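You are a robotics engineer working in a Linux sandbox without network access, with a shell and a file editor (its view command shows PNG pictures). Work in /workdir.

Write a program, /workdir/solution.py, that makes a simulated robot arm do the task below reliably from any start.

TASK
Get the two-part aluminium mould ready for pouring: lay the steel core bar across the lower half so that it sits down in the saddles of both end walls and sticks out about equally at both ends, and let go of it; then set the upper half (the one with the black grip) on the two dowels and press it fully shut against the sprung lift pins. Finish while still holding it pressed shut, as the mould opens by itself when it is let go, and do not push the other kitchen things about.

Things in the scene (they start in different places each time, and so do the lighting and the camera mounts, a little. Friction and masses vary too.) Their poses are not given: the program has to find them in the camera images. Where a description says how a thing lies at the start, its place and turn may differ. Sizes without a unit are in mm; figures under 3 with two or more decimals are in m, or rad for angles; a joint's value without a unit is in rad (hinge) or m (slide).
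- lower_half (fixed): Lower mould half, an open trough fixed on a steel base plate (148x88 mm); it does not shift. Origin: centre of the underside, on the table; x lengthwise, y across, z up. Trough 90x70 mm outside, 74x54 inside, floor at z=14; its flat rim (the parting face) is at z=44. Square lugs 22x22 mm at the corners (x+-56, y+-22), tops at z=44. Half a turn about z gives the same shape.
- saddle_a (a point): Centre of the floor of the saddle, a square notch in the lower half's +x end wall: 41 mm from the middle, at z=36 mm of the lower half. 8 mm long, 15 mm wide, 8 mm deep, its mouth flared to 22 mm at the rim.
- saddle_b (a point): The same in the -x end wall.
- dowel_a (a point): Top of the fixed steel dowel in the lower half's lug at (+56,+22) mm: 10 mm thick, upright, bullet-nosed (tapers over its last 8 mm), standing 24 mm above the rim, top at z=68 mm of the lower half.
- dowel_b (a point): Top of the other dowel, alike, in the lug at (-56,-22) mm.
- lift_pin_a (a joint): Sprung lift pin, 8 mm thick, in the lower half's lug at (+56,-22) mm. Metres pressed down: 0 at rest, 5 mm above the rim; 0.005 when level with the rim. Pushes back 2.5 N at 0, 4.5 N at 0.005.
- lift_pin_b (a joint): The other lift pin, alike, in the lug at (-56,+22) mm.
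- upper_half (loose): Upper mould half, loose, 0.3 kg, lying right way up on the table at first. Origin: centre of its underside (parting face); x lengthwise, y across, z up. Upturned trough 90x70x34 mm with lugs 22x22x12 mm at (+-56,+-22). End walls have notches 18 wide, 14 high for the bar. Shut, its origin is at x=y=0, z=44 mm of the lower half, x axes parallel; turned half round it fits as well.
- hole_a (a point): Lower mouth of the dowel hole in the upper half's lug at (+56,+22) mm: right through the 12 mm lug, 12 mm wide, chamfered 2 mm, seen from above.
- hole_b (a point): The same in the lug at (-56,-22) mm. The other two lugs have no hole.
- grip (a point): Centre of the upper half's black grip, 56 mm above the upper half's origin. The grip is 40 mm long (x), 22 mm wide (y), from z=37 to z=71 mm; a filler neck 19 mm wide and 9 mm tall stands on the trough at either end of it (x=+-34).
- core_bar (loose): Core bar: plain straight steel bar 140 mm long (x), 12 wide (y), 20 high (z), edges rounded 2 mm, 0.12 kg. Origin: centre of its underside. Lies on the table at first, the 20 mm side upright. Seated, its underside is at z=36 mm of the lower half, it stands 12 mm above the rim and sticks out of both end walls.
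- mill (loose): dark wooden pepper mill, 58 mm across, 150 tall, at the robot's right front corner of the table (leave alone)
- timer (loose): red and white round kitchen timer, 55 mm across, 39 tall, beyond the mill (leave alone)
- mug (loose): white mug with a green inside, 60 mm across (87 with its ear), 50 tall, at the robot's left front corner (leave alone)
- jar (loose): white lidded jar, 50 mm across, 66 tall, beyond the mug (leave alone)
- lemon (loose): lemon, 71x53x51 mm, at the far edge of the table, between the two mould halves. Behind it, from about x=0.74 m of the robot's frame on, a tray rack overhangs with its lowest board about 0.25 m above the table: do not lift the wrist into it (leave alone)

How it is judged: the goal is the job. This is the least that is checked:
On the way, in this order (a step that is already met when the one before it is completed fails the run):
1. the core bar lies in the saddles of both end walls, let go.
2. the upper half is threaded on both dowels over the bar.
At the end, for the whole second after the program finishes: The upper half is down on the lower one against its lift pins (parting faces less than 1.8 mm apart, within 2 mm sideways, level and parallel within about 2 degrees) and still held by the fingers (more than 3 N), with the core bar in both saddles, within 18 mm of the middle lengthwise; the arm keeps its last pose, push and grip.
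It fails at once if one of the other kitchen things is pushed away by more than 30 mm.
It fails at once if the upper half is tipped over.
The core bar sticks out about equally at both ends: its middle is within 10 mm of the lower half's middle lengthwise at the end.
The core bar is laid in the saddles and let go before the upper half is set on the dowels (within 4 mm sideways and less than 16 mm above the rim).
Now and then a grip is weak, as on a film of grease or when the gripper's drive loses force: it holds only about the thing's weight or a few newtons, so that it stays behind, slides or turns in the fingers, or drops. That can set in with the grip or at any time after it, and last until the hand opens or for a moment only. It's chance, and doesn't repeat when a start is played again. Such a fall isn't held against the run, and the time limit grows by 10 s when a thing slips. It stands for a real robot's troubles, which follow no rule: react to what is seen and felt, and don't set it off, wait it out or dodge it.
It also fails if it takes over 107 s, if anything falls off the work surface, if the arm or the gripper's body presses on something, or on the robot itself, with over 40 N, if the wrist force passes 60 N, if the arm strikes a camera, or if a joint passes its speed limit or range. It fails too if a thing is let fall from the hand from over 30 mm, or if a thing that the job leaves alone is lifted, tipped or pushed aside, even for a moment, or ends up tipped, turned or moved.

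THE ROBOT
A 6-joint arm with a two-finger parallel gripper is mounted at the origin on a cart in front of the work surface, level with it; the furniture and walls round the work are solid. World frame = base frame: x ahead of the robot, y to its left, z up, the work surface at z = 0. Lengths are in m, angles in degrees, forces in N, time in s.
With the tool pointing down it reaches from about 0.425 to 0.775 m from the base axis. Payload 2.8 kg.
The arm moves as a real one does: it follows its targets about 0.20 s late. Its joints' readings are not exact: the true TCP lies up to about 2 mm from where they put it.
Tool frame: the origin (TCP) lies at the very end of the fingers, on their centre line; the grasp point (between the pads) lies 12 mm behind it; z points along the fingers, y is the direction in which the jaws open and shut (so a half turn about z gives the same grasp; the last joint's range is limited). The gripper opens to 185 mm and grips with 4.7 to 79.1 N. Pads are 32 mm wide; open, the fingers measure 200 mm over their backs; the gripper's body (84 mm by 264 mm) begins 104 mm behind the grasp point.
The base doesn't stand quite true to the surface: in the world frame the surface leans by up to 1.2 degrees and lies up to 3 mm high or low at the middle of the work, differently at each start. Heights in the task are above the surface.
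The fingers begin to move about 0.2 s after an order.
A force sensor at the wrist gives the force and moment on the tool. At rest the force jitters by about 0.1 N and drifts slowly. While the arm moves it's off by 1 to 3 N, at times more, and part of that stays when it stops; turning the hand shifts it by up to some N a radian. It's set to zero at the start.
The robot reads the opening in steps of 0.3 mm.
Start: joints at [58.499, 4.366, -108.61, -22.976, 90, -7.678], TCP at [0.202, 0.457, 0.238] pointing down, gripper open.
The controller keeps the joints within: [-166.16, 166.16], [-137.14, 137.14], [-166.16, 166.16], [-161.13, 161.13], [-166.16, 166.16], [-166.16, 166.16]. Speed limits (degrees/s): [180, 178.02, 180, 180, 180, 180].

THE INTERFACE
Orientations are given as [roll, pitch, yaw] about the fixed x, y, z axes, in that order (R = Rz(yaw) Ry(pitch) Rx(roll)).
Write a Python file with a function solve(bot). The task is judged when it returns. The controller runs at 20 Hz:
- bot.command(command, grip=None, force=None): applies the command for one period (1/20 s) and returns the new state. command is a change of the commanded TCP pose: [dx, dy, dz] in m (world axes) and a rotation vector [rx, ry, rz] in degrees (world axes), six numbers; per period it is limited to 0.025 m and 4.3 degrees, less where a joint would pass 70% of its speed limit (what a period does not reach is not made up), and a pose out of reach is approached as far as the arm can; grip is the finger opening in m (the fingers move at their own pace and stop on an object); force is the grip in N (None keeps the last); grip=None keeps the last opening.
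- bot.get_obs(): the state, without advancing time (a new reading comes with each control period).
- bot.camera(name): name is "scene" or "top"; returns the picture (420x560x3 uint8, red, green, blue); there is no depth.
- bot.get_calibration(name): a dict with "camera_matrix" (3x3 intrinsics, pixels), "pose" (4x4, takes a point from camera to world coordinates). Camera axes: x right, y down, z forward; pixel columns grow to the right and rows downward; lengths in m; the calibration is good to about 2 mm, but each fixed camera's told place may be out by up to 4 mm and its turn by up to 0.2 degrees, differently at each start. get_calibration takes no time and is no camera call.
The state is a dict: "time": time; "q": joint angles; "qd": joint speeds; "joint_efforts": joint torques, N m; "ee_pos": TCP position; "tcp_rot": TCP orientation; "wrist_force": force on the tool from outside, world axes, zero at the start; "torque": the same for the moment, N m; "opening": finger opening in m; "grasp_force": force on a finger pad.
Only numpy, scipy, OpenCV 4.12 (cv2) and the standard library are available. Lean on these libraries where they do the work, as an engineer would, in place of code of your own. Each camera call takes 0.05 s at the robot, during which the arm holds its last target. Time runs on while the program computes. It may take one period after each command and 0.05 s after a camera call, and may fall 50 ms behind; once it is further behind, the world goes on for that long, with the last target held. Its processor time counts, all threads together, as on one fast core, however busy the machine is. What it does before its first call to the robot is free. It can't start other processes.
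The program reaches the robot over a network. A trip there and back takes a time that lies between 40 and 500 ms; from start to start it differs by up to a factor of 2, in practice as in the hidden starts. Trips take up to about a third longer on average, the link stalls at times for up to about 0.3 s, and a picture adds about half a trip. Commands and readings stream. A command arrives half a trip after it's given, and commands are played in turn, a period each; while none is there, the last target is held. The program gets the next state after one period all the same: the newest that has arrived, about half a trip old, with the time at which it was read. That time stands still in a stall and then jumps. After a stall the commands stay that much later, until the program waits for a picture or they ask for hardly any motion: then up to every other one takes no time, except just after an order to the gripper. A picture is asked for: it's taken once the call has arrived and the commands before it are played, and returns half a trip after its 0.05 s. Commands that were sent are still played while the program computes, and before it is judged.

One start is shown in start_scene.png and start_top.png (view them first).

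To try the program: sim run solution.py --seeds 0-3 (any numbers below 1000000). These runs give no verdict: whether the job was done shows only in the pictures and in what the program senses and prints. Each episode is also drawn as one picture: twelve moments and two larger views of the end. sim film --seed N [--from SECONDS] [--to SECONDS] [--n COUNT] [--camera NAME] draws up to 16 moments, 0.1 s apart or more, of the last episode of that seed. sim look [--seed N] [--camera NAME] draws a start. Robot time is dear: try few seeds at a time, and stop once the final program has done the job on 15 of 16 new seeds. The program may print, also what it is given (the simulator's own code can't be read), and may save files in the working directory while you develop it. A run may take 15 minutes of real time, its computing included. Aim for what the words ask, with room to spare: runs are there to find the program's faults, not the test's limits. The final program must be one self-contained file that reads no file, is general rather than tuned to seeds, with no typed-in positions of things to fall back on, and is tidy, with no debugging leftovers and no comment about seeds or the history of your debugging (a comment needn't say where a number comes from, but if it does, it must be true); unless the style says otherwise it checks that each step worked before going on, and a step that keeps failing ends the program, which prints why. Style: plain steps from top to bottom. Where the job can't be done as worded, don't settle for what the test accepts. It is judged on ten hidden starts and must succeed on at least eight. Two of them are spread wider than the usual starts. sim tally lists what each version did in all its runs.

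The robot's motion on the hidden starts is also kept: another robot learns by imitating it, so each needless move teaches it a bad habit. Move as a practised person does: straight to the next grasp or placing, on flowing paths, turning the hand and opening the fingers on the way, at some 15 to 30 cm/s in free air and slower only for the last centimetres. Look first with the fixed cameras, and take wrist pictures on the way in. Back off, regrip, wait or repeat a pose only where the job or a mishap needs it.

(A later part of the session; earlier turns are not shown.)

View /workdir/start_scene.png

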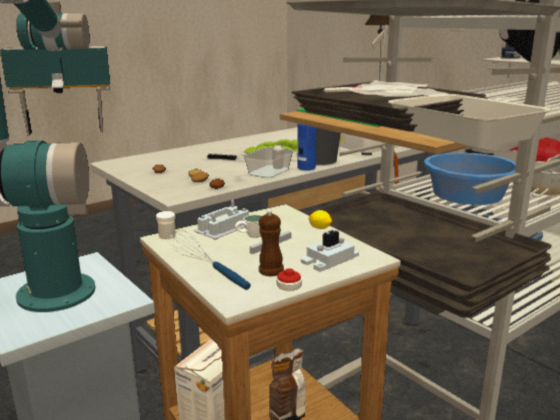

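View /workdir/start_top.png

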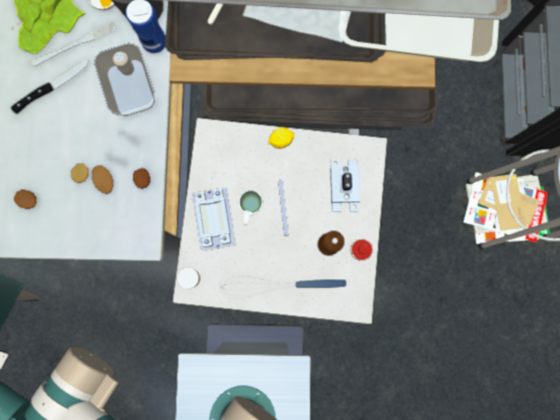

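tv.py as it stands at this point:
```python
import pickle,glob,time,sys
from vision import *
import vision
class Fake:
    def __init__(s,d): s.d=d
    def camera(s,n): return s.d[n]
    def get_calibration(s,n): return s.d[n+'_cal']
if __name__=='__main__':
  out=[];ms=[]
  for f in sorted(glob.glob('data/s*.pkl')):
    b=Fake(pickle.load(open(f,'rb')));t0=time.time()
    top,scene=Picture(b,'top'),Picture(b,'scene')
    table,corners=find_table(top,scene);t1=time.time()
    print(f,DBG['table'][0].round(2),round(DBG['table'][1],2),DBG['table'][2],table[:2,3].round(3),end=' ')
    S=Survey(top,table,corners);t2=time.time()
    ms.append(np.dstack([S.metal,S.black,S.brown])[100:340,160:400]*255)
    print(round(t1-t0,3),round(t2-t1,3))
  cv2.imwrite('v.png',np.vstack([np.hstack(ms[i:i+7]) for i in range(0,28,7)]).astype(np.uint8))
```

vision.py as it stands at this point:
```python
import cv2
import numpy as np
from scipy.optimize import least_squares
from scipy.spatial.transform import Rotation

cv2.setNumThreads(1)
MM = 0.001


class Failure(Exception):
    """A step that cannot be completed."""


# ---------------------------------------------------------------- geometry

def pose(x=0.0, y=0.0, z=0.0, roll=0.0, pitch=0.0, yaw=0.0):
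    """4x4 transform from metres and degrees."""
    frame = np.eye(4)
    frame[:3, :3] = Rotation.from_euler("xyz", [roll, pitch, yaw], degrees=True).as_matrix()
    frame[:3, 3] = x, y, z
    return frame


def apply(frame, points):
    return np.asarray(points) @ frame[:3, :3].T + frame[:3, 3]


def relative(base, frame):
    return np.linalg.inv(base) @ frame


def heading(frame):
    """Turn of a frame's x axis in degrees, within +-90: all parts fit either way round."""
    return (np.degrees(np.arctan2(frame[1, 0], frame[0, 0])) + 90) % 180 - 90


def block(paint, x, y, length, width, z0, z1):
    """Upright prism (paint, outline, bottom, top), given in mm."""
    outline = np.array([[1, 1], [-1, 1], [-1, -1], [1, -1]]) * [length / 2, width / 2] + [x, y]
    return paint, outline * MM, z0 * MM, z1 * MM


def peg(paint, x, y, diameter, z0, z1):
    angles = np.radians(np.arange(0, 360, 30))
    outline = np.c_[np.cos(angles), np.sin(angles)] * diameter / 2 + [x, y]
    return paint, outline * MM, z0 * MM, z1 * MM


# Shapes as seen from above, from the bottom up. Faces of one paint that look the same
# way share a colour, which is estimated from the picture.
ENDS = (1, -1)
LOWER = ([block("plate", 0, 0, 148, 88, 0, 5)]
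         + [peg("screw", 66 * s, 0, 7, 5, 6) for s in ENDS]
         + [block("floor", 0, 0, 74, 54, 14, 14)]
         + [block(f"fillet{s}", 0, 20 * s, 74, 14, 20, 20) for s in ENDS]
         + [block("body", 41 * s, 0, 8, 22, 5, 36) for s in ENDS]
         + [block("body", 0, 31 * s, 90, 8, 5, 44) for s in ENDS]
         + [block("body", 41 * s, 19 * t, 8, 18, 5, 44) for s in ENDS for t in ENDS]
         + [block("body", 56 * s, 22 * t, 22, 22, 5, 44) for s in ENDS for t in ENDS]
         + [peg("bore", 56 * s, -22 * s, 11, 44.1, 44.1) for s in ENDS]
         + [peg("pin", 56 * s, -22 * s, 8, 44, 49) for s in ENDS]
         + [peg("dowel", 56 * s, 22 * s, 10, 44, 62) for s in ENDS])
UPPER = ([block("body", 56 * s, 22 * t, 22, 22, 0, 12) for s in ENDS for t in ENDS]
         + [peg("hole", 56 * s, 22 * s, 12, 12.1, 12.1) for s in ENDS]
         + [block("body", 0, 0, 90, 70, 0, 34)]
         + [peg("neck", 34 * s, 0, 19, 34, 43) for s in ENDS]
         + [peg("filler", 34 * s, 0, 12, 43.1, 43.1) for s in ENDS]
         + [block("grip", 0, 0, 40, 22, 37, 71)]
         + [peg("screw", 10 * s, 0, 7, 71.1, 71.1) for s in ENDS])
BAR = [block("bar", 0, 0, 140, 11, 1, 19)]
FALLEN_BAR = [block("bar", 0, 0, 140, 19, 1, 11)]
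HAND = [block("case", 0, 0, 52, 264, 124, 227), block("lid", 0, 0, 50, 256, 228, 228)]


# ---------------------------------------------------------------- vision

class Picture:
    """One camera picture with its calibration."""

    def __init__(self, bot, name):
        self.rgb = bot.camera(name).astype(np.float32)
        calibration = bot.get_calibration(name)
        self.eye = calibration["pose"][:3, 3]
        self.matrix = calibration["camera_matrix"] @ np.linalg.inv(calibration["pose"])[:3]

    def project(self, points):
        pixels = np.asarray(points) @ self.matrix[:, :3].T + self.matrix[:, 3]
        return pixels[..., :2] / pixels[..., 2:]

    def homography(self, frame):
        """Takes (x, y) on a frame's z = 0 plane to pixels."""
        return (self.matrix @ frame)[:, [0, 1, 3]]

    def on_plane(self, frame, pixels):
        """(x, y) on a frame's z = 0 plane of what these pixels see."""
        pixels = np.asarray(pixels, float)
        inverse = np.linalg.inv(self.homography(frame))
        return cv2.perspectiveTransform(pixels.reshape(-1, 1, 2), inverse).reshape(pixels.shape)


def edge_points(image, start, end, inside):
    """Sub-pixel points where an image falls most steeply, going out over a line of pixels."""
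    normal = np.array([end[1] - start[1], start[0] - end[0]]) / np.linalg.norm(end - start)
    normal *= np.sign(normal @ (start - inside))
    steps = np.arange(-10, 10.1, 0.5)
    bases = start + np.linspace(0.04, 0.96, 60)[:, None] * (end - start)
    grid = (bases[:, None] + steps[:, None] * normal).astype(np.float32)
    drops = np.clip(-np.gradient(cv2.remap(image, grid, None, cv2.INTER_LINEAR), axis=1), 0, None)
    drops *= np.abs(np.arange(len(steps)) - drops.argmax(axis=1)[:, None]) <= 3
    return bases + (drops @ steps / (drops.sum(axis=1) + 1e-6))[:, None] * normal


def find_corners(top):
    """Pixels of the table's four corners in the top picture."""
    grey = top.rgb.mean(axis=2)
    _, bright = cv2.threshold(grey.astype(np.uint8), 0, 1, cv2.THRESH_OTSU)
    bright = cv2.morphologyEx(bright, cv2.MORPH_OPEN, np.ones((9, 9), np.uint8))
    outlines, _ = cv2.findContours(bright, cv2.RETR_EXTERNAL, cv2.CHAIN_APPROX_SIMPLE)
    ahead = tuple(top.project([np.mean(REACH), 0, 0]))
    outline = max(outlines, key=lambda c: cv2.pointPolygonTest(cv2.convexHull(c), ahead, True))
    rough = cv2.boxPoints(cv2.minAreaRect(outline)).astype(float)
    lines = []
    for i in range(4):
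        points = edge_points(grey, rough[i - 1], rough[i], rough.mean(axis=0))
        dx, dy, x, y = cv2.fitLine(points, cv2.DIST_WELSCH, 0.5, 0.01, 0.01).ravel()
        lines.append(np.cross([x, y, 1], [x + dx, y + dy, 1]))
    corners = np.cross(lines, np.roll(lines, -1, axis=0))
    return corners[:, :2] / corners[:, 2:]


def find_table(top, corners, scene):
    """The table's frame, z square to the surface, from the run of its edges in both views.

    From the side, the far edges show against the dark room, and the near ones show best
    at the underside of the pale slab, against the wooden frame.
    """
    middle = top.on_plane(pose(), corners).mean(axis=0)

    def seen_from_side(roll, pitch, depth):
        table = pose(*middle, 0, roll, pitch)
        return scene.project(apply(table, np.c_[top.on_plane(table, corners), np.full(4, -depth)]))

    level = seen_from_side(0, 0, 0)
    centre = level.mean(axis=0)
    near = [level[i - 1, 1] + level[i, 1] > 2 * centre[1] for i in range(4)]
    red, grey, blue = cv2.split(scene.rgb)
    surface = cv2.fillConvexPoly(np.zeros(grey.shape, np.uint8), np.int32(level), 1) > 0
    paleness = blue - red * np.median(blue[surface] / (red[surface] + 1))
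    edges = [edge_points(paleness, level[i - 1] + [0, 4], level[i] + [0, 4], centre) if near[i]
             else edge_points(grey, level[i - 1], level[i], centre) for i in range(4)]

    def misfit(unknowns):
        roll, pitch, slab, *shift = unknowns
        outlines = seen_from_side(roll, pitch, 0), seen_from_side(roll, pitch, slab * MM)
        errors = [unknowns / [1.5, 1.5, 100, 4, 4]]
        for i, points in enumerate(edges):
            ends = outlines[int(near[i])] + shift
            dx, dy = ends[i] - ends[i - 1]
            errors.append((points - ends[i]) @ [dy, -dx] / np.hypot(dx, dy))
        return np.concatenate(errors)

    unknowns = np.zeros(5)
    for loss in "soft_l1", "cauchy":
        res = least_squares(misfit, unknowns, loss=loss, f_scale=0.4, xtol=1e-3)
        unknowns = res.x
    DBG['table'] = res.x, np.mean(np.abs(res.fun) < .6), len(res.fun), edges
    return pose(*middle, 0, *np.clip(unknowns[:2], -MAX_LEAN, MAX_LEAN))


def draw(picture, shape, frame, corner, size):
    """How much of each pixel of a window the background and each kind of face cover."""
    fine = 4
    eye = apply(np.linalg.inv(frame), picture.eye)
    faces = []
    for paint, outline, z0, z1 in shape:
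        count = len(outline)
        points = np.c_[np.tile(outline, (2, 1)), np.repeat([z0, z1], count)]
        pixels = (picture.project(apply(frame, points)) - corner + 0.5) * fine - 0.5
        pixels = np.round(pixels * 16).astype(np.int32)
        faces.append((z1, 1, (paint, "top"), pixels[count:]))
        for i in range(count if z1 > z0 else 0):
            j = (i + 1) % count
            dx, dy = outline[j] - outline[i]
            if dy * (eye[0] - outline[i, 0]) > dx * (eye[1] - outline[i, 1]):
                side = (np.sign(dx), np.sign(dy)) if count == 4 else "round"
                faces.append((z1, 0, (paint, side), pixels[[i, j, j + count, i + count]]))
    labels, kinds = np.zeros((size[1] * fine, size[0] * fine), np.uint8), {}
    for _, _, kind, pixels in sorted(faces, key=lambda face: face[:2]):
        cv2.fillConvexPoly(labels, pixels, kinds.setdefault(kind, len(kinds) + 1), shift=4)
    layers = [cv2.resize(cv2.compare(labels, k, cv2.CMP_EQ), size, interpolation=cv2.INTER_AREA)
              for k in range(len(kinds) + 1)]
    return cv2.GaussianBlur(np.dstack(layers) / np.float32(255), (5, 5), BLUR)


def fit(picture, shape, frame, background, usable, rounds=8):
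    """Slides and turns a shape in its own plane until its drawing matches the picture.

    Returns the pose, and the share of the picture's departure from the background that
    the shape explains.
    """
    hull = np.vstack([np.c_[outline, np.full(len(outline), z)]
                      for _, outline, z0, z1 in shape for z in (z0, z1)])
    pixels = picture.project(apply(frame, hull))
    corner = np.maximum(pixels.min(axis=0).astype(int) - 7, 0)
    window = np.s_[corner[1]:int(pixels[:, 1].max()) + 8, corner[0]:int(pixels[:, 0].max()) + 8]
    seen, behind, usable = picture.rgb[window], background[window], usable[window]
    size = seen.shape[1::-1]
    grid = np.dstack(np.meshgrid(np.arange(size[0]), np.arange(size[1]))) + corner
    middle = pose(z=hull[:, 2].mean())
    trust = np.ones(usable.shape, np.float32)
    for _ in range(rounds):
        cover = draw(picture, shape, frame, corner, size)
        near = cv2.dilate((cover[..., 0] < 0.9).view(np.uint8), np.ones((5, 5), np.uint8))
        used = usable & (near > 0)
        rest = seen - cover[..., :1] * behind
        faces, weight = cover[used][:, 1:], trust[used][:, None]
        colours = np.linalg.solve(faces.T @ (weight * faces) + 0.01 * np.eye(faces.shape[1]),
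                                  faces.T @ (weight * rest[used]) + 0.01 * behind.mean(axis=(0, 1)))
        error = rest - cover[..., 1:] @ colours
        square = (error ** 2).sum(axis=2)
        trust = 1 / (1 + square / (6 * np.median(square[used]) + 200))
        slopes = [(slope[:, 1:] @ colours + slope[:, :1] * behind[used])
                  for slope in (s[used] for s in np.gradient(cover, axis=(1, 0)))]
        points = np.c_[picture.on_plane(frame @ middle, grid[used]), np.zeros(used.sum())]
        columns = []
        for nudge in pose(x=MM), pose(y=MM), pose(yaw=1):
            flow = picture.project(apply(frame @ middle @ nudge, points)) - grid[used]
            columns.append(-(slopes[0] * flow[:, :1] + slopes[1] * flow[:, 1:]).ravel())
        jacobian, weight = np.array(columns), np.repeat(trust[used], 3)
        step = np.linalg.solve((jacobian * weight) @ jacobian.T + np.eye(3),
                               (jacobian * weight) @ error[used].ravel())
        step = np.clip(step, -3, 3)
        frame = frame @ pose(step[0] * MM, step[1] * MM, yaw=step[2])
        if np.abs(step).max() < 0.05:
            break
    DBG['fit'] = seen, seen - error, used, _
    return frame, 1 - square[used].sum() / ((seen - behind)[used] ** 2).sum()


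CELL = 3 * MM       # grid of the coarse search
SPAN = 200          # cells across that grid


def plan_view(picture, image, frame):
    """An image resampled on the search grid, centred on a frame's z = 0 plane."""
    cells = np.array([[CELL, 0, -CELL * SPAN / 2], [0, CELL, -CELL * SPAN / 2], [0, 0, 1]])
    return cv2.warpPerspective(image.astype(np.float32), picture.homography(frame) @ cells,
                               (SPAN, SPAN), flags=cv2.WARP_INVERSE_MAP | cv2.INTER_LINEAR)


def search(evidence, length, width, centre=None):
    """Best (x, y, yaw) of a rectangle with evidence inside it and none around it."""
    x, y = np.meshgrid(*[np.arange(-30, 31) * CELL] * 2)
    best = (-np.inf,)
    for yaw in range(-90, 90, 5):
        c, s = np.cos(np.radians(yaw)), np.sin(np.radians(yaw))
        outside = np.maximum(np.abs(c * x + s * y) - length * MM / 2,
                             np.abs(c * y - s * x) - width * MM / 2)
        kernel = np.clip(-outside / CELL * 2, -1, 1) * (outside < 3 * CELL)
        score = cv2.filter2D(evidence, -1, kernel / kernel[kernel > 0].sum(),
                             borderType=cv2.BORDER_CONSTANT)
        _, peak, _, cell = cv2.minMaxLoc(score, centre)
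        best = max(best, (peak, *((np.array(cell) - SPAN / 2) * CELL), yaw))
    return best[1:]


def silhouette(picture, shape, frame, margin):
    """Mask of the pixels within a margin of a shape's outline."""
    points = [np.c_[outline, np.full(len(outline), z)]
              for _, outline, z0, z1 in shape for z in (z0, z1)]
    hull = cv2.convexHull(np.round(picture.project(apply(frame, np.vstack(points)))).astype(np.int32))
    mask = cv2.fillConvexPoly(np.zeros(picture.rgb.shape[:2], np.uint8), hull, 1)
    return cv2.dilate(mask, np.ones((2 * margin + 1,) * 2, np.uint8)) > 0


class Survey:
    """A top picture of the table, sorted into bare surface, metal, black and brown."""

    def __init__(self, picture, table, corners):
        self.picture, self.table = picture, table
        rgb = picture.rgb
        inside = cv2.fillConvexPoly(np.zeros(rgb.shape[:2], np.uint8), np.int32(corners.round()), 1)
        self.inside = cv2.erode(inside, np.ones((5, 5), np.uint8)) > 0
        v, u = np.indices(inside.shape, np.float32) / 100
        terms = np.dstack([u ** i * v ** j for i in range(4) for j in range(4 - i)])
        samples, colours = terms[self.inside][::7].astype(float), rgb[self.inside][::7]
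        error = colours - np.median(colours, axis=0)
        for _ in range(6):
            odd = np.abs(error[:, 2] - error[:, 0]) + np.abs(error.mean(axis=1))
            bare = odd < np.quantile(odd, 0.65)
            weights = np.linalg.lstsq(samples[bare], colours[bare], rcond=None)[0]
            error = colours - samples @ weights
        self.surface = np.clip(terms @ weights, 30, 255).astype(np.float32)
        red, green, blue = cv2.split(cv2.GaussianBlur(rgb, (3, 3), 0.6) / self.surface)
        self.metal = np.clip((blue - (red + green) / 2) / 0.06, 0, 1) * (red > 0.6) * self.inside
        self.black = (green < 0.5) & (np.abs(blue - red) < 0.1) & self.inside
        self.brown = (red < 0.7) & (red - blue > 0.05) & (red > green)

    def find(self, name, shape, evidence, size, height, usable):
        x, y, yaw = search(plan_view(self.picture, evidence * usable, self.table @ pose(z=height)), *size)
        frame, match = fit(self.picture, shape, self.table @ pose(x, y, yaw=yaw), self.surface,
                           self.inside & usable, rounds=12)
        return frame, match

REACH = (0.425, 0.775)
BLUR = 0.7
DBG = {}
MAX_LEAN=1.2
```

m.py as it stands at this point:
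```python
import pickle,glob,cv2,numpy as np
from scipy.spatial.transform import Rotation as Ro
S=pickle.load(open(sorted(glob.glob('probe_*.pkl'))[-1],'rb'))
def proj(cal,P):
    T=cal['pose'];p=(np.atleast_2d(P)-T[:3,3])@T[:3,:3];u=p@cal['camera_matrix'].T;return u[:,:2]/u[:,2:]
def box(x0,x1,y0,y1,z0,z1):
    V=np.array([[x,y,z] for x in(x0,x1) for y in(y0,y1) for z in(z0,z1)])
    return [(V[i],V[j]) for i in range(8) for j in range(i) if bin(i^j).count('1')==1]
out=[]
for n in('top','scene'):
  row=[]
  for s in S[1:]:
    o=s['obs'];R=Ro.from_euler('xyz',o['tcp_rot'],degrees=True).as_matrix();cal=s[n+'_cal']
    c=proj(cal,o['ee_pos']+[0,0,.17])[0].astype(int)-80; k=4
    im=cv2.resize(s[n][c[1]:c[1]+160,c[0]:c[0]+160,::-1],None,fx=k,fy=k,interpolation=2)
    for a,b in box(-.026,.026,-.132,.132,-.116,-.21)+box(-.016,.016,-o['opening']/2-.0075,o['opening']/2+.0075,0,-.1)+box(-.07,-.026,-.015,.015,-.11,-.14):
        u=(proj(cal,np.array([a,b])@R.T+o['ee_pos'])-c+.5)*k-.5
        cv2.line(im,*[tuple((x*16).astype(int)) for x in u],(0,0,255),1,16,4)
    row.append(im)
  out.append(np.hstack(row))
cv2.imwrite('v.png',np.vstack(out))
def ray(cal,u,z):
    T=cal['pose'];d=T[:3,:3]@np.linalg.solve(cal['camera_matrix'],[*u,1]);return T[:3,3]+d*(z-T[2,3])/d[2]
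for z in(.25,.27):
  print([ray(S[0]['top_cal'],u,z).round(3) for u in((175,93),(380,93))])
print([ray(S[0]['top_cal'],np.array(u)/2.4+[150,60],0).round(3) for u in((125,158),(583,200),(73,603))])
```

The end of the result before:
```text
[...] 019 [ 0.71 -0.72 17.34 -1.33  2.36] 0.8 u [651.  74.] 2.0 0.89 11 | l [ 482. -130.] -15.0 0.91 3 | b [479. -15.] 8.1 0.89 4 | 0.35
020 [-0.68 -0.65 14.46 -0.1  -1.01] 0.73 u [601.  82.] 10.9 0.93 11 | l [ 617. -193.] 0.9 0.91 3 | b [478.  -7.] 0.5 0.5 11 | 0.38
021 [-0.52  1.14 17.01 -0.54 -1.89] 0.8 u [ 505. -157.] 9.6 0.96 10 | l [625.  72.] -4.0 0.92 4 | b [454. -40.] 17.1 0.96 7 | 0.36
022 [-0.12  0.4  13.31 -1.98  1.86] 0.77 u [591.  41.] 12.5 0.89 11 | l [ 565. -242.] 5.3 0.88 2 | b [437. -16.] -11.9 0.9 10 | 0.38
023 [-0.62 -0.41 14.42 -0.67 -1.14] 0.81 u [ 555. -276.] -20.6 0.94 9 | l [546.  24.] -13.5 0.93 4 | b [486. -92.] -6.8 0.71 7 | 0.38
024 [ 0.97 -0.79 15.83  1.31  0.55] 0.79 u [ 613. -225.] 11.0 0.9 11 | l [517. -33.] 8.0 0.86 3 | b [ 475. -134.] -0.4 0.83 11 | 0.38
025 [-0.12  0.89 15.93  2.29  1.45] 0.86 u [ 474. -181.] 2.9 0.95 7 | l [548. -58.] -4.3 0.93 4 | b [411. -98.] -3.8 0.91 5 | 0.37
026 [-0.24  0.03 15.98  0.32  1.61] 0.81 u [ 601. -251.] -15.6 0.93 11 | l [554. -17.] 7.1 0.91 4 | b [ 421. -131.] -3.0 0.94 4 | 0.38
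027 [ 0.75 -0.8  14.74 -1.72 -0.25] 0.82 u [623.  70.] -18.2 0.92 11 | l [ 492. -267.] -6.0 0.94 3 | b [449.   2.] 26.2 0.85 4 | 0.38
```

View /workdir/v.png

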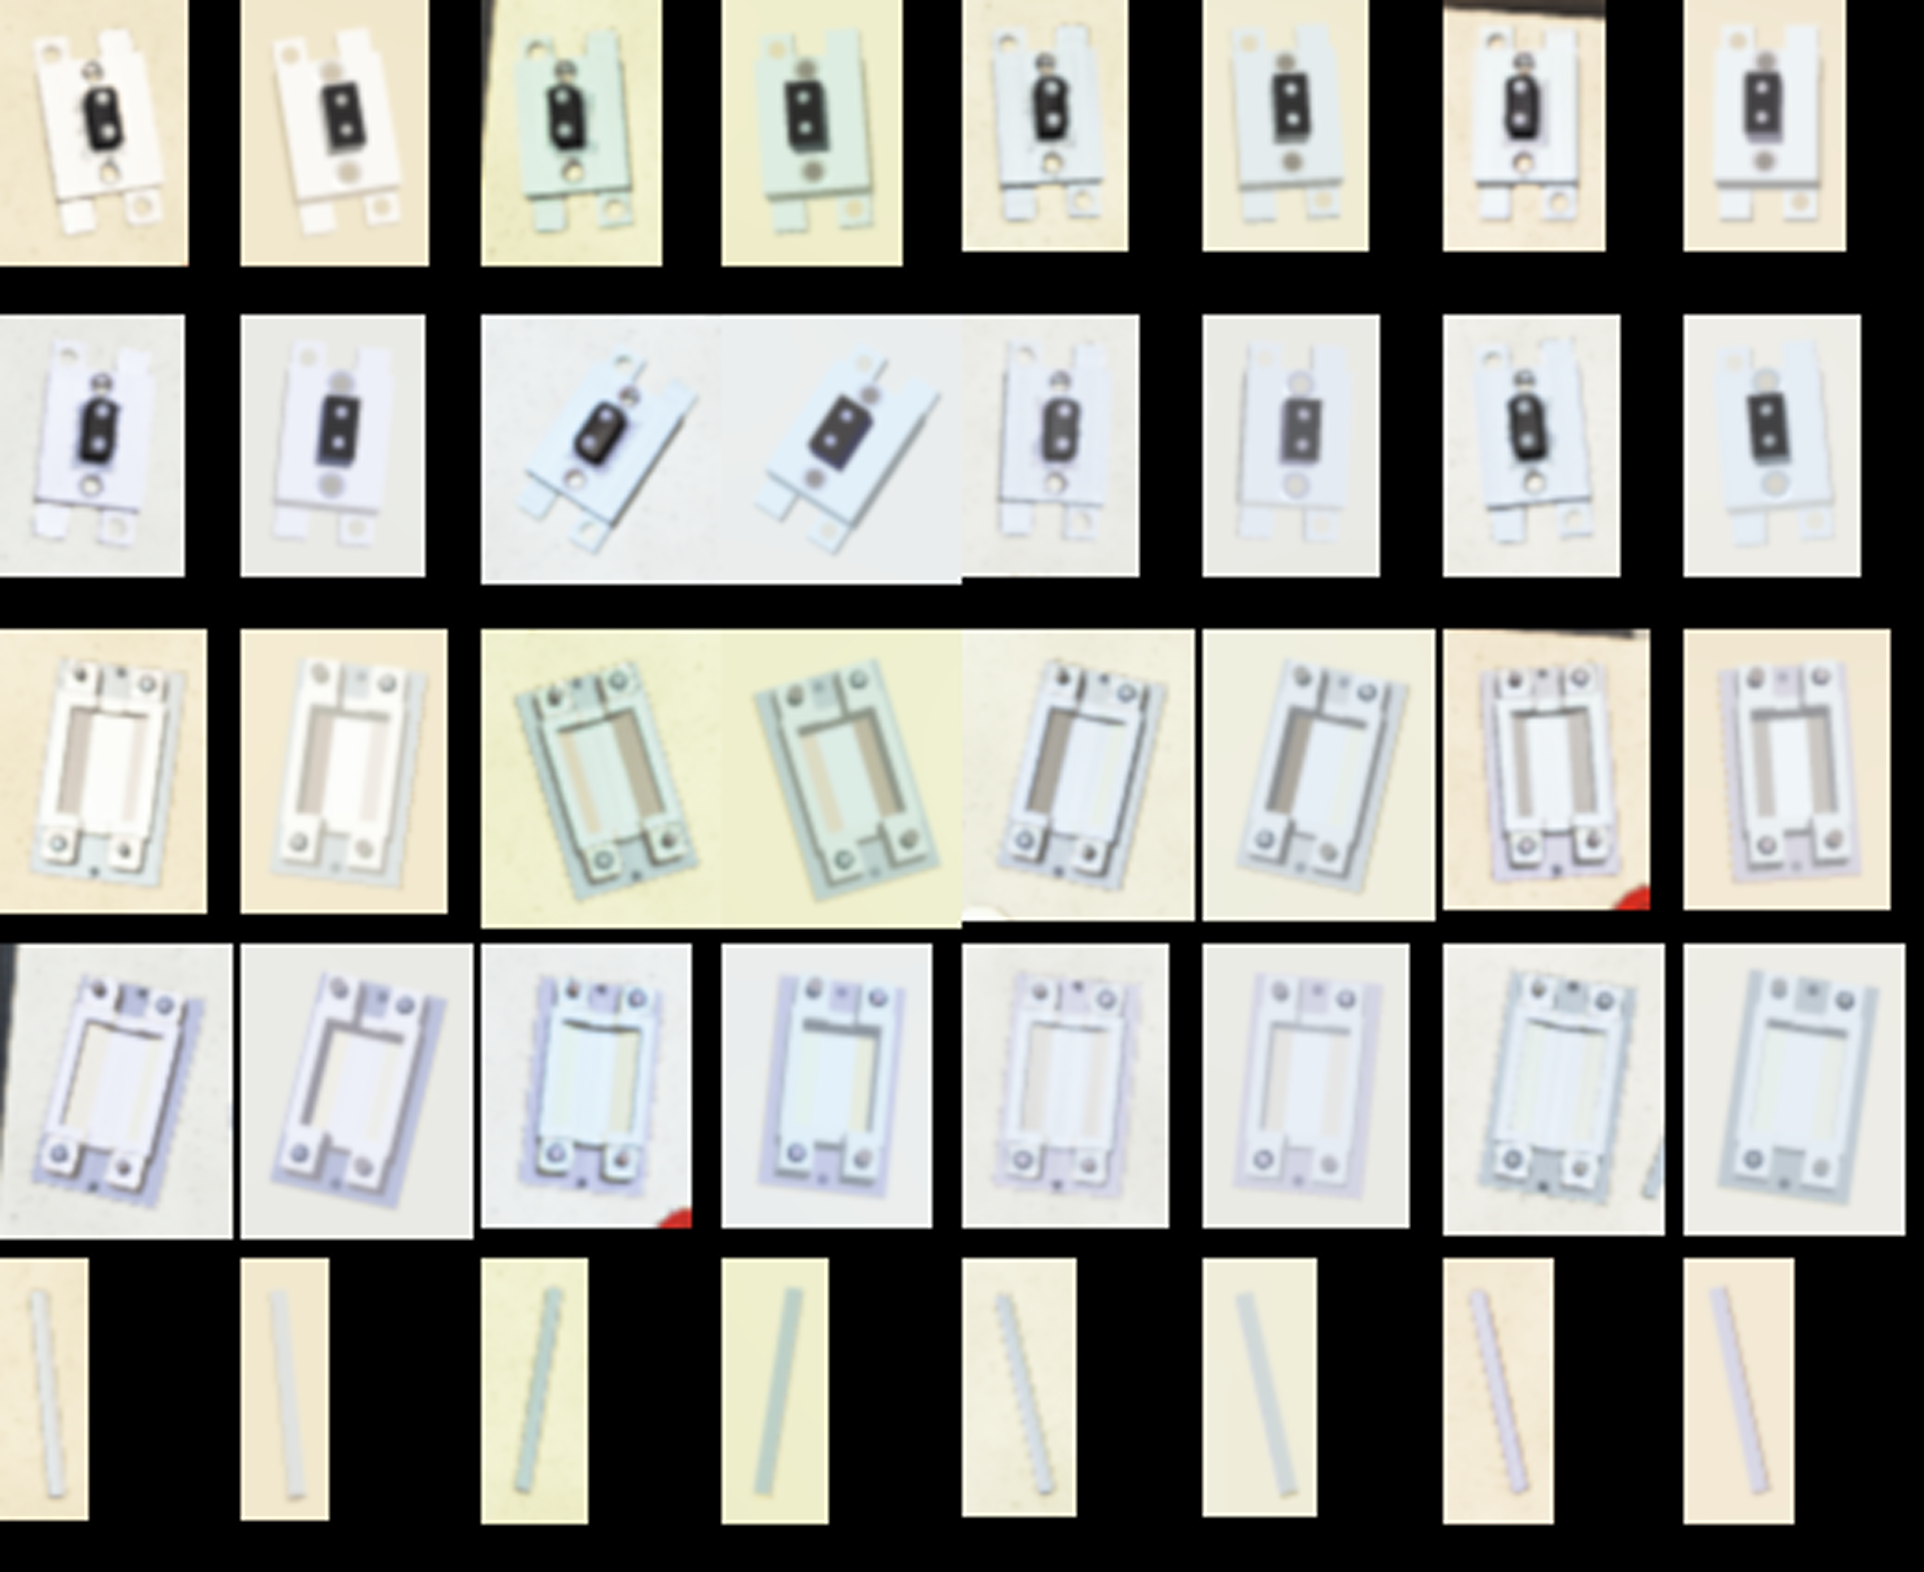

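```bash
cd /workdir; cat > t4.py <<'E'
from tv import *
np.set_printoptions(suppress=True,precision=2)
D=[]
for f in sorted(glob.glob('data/s*.pkl'))[:16]:
    b=Fake(pickle.load(open(f,'rb')))
    top,scene=Picture(b,'top'),Picture(b,'scene')
    corners=find_corners(top);table=find_table(top,corners,scene);S=Survey(top,table,corners);us=np.ones_like(S.inside)
    x,y,_=search(plan_view(top,S.black&~S.brown,table@pose(z=.06)),42,24)
    near=silhouette(top,[peg('',0,0,170,0,40)],table@pose(x,y),0)
    u,m=S.find('',UPPER,np.maximum(S.metal,S.black)*near,(128,68),.03,us)
    l,m=S.find('',LOWER,S.metal,(148,88),.01,~silhouette(top,UPPER,u,1))
    D.append((S,u,l))
def octa(paint,L,W,c,z0,z1):
    a,b=L/2,W/2
    return paint,np.array([[a,b-c],[a-c,b],[c-a,b],[-a,b-c],[-a,c-b],[c-a,-b],[a-c,-b],[a,c-b]])*MM,z0*MM,z1*MM
def lower(p):
    return ([block("plate", 0, 0, 148, 88, 0, p['pl'])]
         + [peg("screw", p['sx'] * s, 0, p['sd'], p['sz'], p['sz']) for s in ENDS if p['sz']>p['pl']]
         + [block("floor", 0, 0, 74, 54, p['fl'], p['fl'])]
         + [block(f"fillet{s}", 0, (27-p['fw']/2) * s, 74, p['fw'], p['fz'], p['fz']) for s in ENDS]
         + [block("body", 41 * s, 0, 8, 22, p['pl'], 36) for s in ENDS]
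         + [block("body", 0, 31 * s, 90, 8, p['pl'], 44) for s in ENDS]
         + [block("body", 41 * s, 19 * t, 8, 18, p['pl'], 44) for s in ENDS for t in ENDS]
         + [block("body", 56 * s, 22 * t, 22, 22, p['lz'], 44) for s in ENDS for t in ENDS]
         + [peg("bore", 56 * s, -22 * s, p['bd'], 44.1, 44.1) for s in ENDS]
         + [peg("pin", 56 * s, -22 * s, p['pd'], 44, 49) for s in ENDS]
         + [peg("dowel", 56 * s, 22 * s, 10, 44, p['dz']) for s in ENDS]
         + [peg("nose", 56 * s, 22 * s, p['nd'], 67, 67) for s in ENDS])
def upper(p):
    return ([block("body", 56 * s, 22 * t, 22, 22, 0, 12) for s in ENDS for t in ENDS]
         + [peg("hole", 56 * s, 22 * s, p['hd'], 12.1, 12.1) for s in ENDS]
         + [block("body", 0, 0, 90, 70, 0, 34)]
         + [block("foot", 0, 0, p['fl'], p['fw'], 34, 37)]
         + [peg("neck", 34 * s, 0, 19, 34, 43) for s in ENDS]
         + [peg(f"filler", 34 * s, 0, p['fd'], 43.1, 43.1) for s in ENDS]
         + [peg(f"through{s}", 34 * s, 0, p['td'], 43.2, 43.2) for s in ENDS]
         + [octa("grip", p['gl'],p['gw'],p['gc'], 37, p['gz'])]
         + [peg("screw", p['sx'] * s, 0, p['sd'], 71.1, 71.1) for s in ENDS])
for make,i,p in ((lower,2,dict(blur=7,pl=5,sx=66,sd=6,sz=9,fl=14,fw=14,fz=20,lz=6,bd=11,pd=8,dz=62,nd=4)),(upper,1,dict(blur=7,hd=12,fl=46,fw=28,fd=12,td=8,gl=40,gw=22,gc=4,gz=70,sx=10,sd=7))):
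    P=[d[i] for d in D];P0=list(P)
    def cost(p,r=1):
        vision.BLUR=p['blur']/10
        R=[fit(d[0].picture,make(p),q,d[0].surface,d[0].inside,r) for d,q in zip(D,P)]
        return np.mean([1-r[1] for r in R]),[r[0] for r in R]
    for it in range(4):
        c,P=cost(p,5);c=cost(p)[0]
        for k in p:
            for d in(1,-1):
                for _ in range(3):
                    q=dict(p);q[k]+=d
                    if q[k]<1:break
                    c2=cost(q)[0]
                    if c2<c*.998:p,c=q,c2
                    else:break
        e=np.array([[*relative(a,b)[:2,3]*1000,heading(relative(a,b))] for a,b in zip(P0,P)])
        print(round(c,4),p,e.mean(0),e.std(0))
E
time OMP_NUM_THREADS=1 python3 t4.py
```

```text
0.0855 {'blur': 7, 'pl': 8, 'sx': 69, 'sd': 6, 'sz': 9, 'fl': 14, 'fw': 14, 'fz': 20, 'lz': 6, 'bd': 12, 'pd': 8, 'dz': 62, 'nd': 4} [ 0.03  0.01 -0.01] [0.03 0.03 0.02]
0.0856 {'blur': 7, 'pl': 8, 'sx': 69, 'sd': 6, 'sz': 9, 'fl': 14, 'fw': 14, 'fz': 20, 'lz': 6, 'bd': 12, 'pd': 8, 'dz': 61, 'nd': 4} [-0.09 -0.   -0.01] [0.07 0.07 0.04]
0.0859 {'blur': 7, 'pl': 8, 'sx': 69, 'sd': 6, 'sz': 9, 'fl': 14, 'fw': 14, 'fz': 20, 'lz': 6, 'bd': 12, 'pd': 8, 'dz': 61, 'nd': 4} [-0.11 -0.   -0.01] [0.07 0.1  0.04]
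0.086 {'blur': 7, 'pl': 8, 'sx': 69, 'sd': 6, 'sz': 9, 'fl': 14, 'fw': 14, 'fz': 20, 'lz': 6, 'bd': 12, 'pd': 8, 'dz': 61, 'nd': 4} [-0.11 -0.   -0.01] [0.07 0.11 0.05]
0.0242 {'blur': 8, 'hd': 13, 'fl': 46, 'fw': 29, 'fd': 13, 'td': 8, 'gl': 37, 'gw': 19, 'gc': 3, 'gz': 69, 'sx': 11, 'sd': 8} [ 0.45 -0.1   0.02] [0.57 0.38 0.15]
0.0189 {'blur': 7, 'hd': 13, 'fl': 45, 'fw': 29, 'fd': 14, 'td': 8, 'gl': 37, 'gw': 19, 'gc': 3, 'gz': 68, 'sx': 11, 'sd': 8} [ 0.64 -0.19  0.01] [0.99 0.59 0.19]
0.0189 {'blur': 7, 'hd': 13, 'fl': 45, 'fw': 29, 'fd': 14, 'td': 8, 'gl': 37, 'gw': 19, 'gc': 3, 'gz': 68, 'sx': 11, 'sd': 8} [ 0.69 -0.19  0.01] [1.02 0.63 0.21]
0.0188 {'blur': 7, 'hd': 13, 'fl': 45, 'fw': 29, 'fd': 14, 'td': 8, 'gl': 37, 'gw': 19, 'gc': 3, 'gz': 68, 'sx': 11, 'sd': 8} [ 0.7  -0.19  0.01] [1.03 0.65 0.2 ]

real	0m25.412s
user	0m25.196s
sys	0m0.136s
```

```bash
cd /workdir; python3 - <<'E'
s=open('t4.py').read()
s=s[:s.index('for make,i,p')]+'''
import copy
p=dict(blur=7,hd=13,fl=45,fw=29,fd=14,td=8,gl=37,gw=19,gc=3,gz=68,sx=11,sd=8)
for gam,pp in ((1,p),(2.2,p),(2.2,dict(p,gl=39,gw=21,gz=70,sd=7)),(1.5,dict(p,gl=38,gw=20,gz=70,sd=7))):
  E=[];C=[];IT=[]
  for S,u,l in D:
    pic=copy.copy(S.picture);pic.rgb=255*(pic.rgb/255)**gam;bg=255*(S.surface/255)**gam
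    full,m=fit(pic,upper(pp),u,bg,S.inside,40);IT.append(DBG['fit'][3])
    g=silhouette(pic,[block('',0,0,44,26,34,71)],full,2)
    body,_=fit(pic,upper(pp),full,bg,S.inside&~g,40)
    E.append([*relative(full,body)[:2,3]*1000,heading(relative(full,body)),*relative(u,body)[:2,3]*1000]);C.append(1-m)
  print(gam,np.mean(C).round(4),np.mean(E,0),np.std(E,0),IT)
'''
open('t5.py','w').write(s)
E
OMP_NUM_THREADS=1 python3 t5.py
```

```text
1 0.0193 [ 0.23  0.02 -0.02  0.92 -0.17] [0.14 0.16 0.11 1.01 0.69] [3, 3, 3, 2, 3, 0, 4, 5, 2, 8, 3, 5, 3, 2, 4, 3]
2.2 0.0287 [ 0.09  0.02  0.    0.88 -0.17] [0.08 0.12 0.06 1.01 0.72] [4, 3, 3, 3, 3, 1, 5, 5, 1, 6, 3, 5, 4, 3, 4, 3]
2.2 0.0289 [ 0.23  0.03 -0.    0.88 -0.17] [0.1  0.18 0.08 1.   0.71] [5, 2, 3, 3, 3, 0, 5, 6, 0, 8, 3, 5, 3, 1, 3, 3]
1.5 0.0232 [ 0.26  0.02 -0.01  0.89 -0.17] [0.12 0.19 0.1  1.   0.7 ] [5, 2, 3, 3, 3, 0, 5, 5, 0, 9, 3, 5, 2, 1, 4, 2]
```

```bash
cd /workdir; python3 - <<'E'
s=open('vision.py').read()
a=s.index('def block(');b=s.index('# ---------------------------------------------------------------- vision')
s=s[:a]+'''def block(paint, x, y, length, width, z0, z1, bevel=0):
    """Upright prism (paint, outline, bottom, top) from sizes in mm."""
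    a, b = length / 2, width / 2
    half = [(a, b - bevel), (a - bevel, b), (bevel - a, b), (-a, b - bevel)] if bevel else [(a, b), (-a, b)]
    return paint, (np.vstack([half, np.negative(half)]) + [x, y]) * MM, z0 * MM, z1 * MM


def peg(paint, x, y, diameter, z0, z1):
    """The same with a round outline."""
    angles = np.radians(np.arange(0, 360, 30))
    outline = np.c_[np.cos(angles), np.sin(angles)] * diameter / 2 + [x, y]
    return paint, outline * MM, z0 * MM, z1 * MM


def vertices(shape):
    return np.vstack([np.c_[outline, np.full(len(outline), z)]
                      for _, outline, z0, z1 in shape for z in (z0, z1)])


# Shapes as they look from above. Faces of one paint that face the same way share a
# colour, which is estimated from the picture.
ENDS = (1, -1)
LOWER = ([block("plate", 0, 0, 148, 88, 0, 8), block("floor", 0, 0, 74, 54, 14, 14)]
         + [peg("screw", 69 * s, 0, 6, 9, 9) for s in ENDS]
         + [block(f"slope{s}", 0, 20 * s, 74, 14, 20, 20) for s in ENDS]
         + [block("body", 41 * s, 0, 8, 22, 8, 36) for s in ENDS]
         + [block("body", 0, 31 * s, 90, 8, 8, 44) for s in ENDS]
         + [block("body", 41 * s, 19 * t, 8, 18, 8, 44) for s in ENDS for t in ENDS]
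         + [block("body", 56 * s, 22 * t, 22, 22, 8, 44) for s in ENDS for t in ENDS]
         + [peg("bore", 56 * s, -22 * s, 12, 44.1, 44.1) for s in ENDS]
         + [peg("pin", 56 * s, -22 * s, 8, 44, 49) for s in ENDS]
         + [peg("dowel", 56 * s, 22 * s, 10, 44, 61) for s in ENDS]
         + [peg("nose", 56 * s, 22 * s, 4, 67, 67) for s in ENDS])
UPPER = ([block("body", 56 * s, 22 * t, 22, 22, 0, 12) for s in ENDS for t in ENDS]
         + [peg("hole", 56 * s, 22 * s, 13, 12.1, 12.1) for s in ENDS]
         + [block("body", 0, 0, 90, 70, 0, 34), block("foot", 0, 0, 45, 29, 34, 37)]
         + [peg("neck", 34 * s, 0, 19, 34, 43) for s in ENDS]
         + [peg("funnel", 34 * s, 0, 14, 43.1, 43.1) for s in ENDS]
         + [peg(f"sprue{s}", 34 * s, 0, 8, 43.2, 43.2) for s in ENDS]
         + [block("grip", 0, 0, 37, 19, 37, 68, bevel=3)]
         + [peg("screw", 11 * s, 0, 8, 71, 71) for s in ENDS])
BAR = [block("bar", 0, 0, 139, 10.5, 1, 19)]
FALLEN_BAR = [block("bar", 0, 0, 139, 18.5, 1, 11)]
HAND = [block("case", 0, 0, 52, 264, 122, 224), block("lid", 0, 0, 50, 256, 225, 225)]


'''+s[b:]
s=s.replace('''    hull = np.vstack([np.c_[outline, np.full(len(outline), z)]
                      for _, outline, z0, z1 in shape for z in (z0, z1)])
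''','''    hull = vertices(shape)
''')
s=s.replace('''    points = [np.c_[outline, np.full(len(outline), z)]
              for _, outline, z0, z1 in shape for z in (z0, z1)]
    hull = cv2.convexHull(np.round(picture.project(apply(frame, np.vstack(points)))).astype(np.int32))
''','''    hull = cv2.convexHull(np.int32(picture.project(apply(frame, vertices(shape))).round()))
''')
open('vision.py','w').write(s)
E
cat > t6.py <<'E'
from tv import *
np.set_printoptions(suppress=True,precision=2)
S=pickle.load(open(sorted(glob.glob('probe_*.pkl'))[-1],'rb'))
first=Picture(Fake(S[0]),'top')
def one(s,H,r=15):
    pic=Picture(Fake(s),'top');o=s['obs']
    hand=pose(*o['ee_pos'],*o['tcp_rot'])@pose(roll=180)
    link=pose(*o['ee_pos'],yaw=o['q'][0])
    us=~silhouette(pic,[block('',-110,0,330,90,225,370)],link,2)
    fr,m=fit(pic,H,hand,first.rgb,us,r)
    return relative(hand,fr),m,fr[:2,3]-hand[:2,3]
mk=lambda p:[block("case", 0, 0, p['cw'], p['cl'], p['z0'], p['z']-p['dz']), block("lid", 0, 0, p['lw'], p['ll'], p['z'], p['z'])]
p=dict(cw=52,cl=264,z0=122,z=225,dz=1,lw=50,ll=256)
cost=lambda p:np.mean([1-one(s,mk(p))[1] for s in S[1:]])
c=cost(p)
for it in range(3):
  for k in p:
    for d in(1,-1):
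      for _ in range(4):
        q=dict(p);q[k]+=d;c2=cost(q)
        if c2<c*.998 and q['dz']>=0:p,c=q,c2
        else:break
  print(c,p)
out=[]
for s in S[1:]:
    t=time.time();r,m,d=one(s,mk(p));print(d*1000,heading(r),m,DBG['fit'][3],time.time()-t)
    seen,model,used,_=DBG['fit'];im=np.zeros((110,510,3));h,w=used.shape
    im[:h,:w]=seen;im[:h,170:170+w]=model*used[...,None];im[:h,340:340+w]=(128+2*(seen-model))*used[...,None];out.append(im)
cv2.imwrite('v.png',cv2.resize(np.clip(np.vstack(out),0,255).astype(np.uint8)[...,::-1],None,fx=3.5,fy=3.5))
E
OMP_NUM_THREADS=1 python3 t6.py
```

View /workdir/v.png

```text
0.007171591451964073 {'cw': 48, 'cl': 264, 'z0': 125, 'z': 224, 'dz': 1, 'lw': 49, 'll': 255}
0.007014653835405782 {'cw': 48, 'cl': 264, 'z0': 125, 'z': 224, 'dz': 0, 'lw': 49, 'll': 255}
0.007014653835405782 {'cw': 48, 'cl': 264, 'z0': 125, 'z': 224, 'dz': 0, 'lw': 49, 'll': 255}
[4.05 1.68] -0.1152637087989632 0.98498937177309 3 0.010705232620239258
[4.59 1.46] -0.22853325061301177 0.995645345777238 5 0.022817134857177734
[4.67 0.96] -0.12715192807004883 0.9983213209434547 5 0.02414393424987793
```

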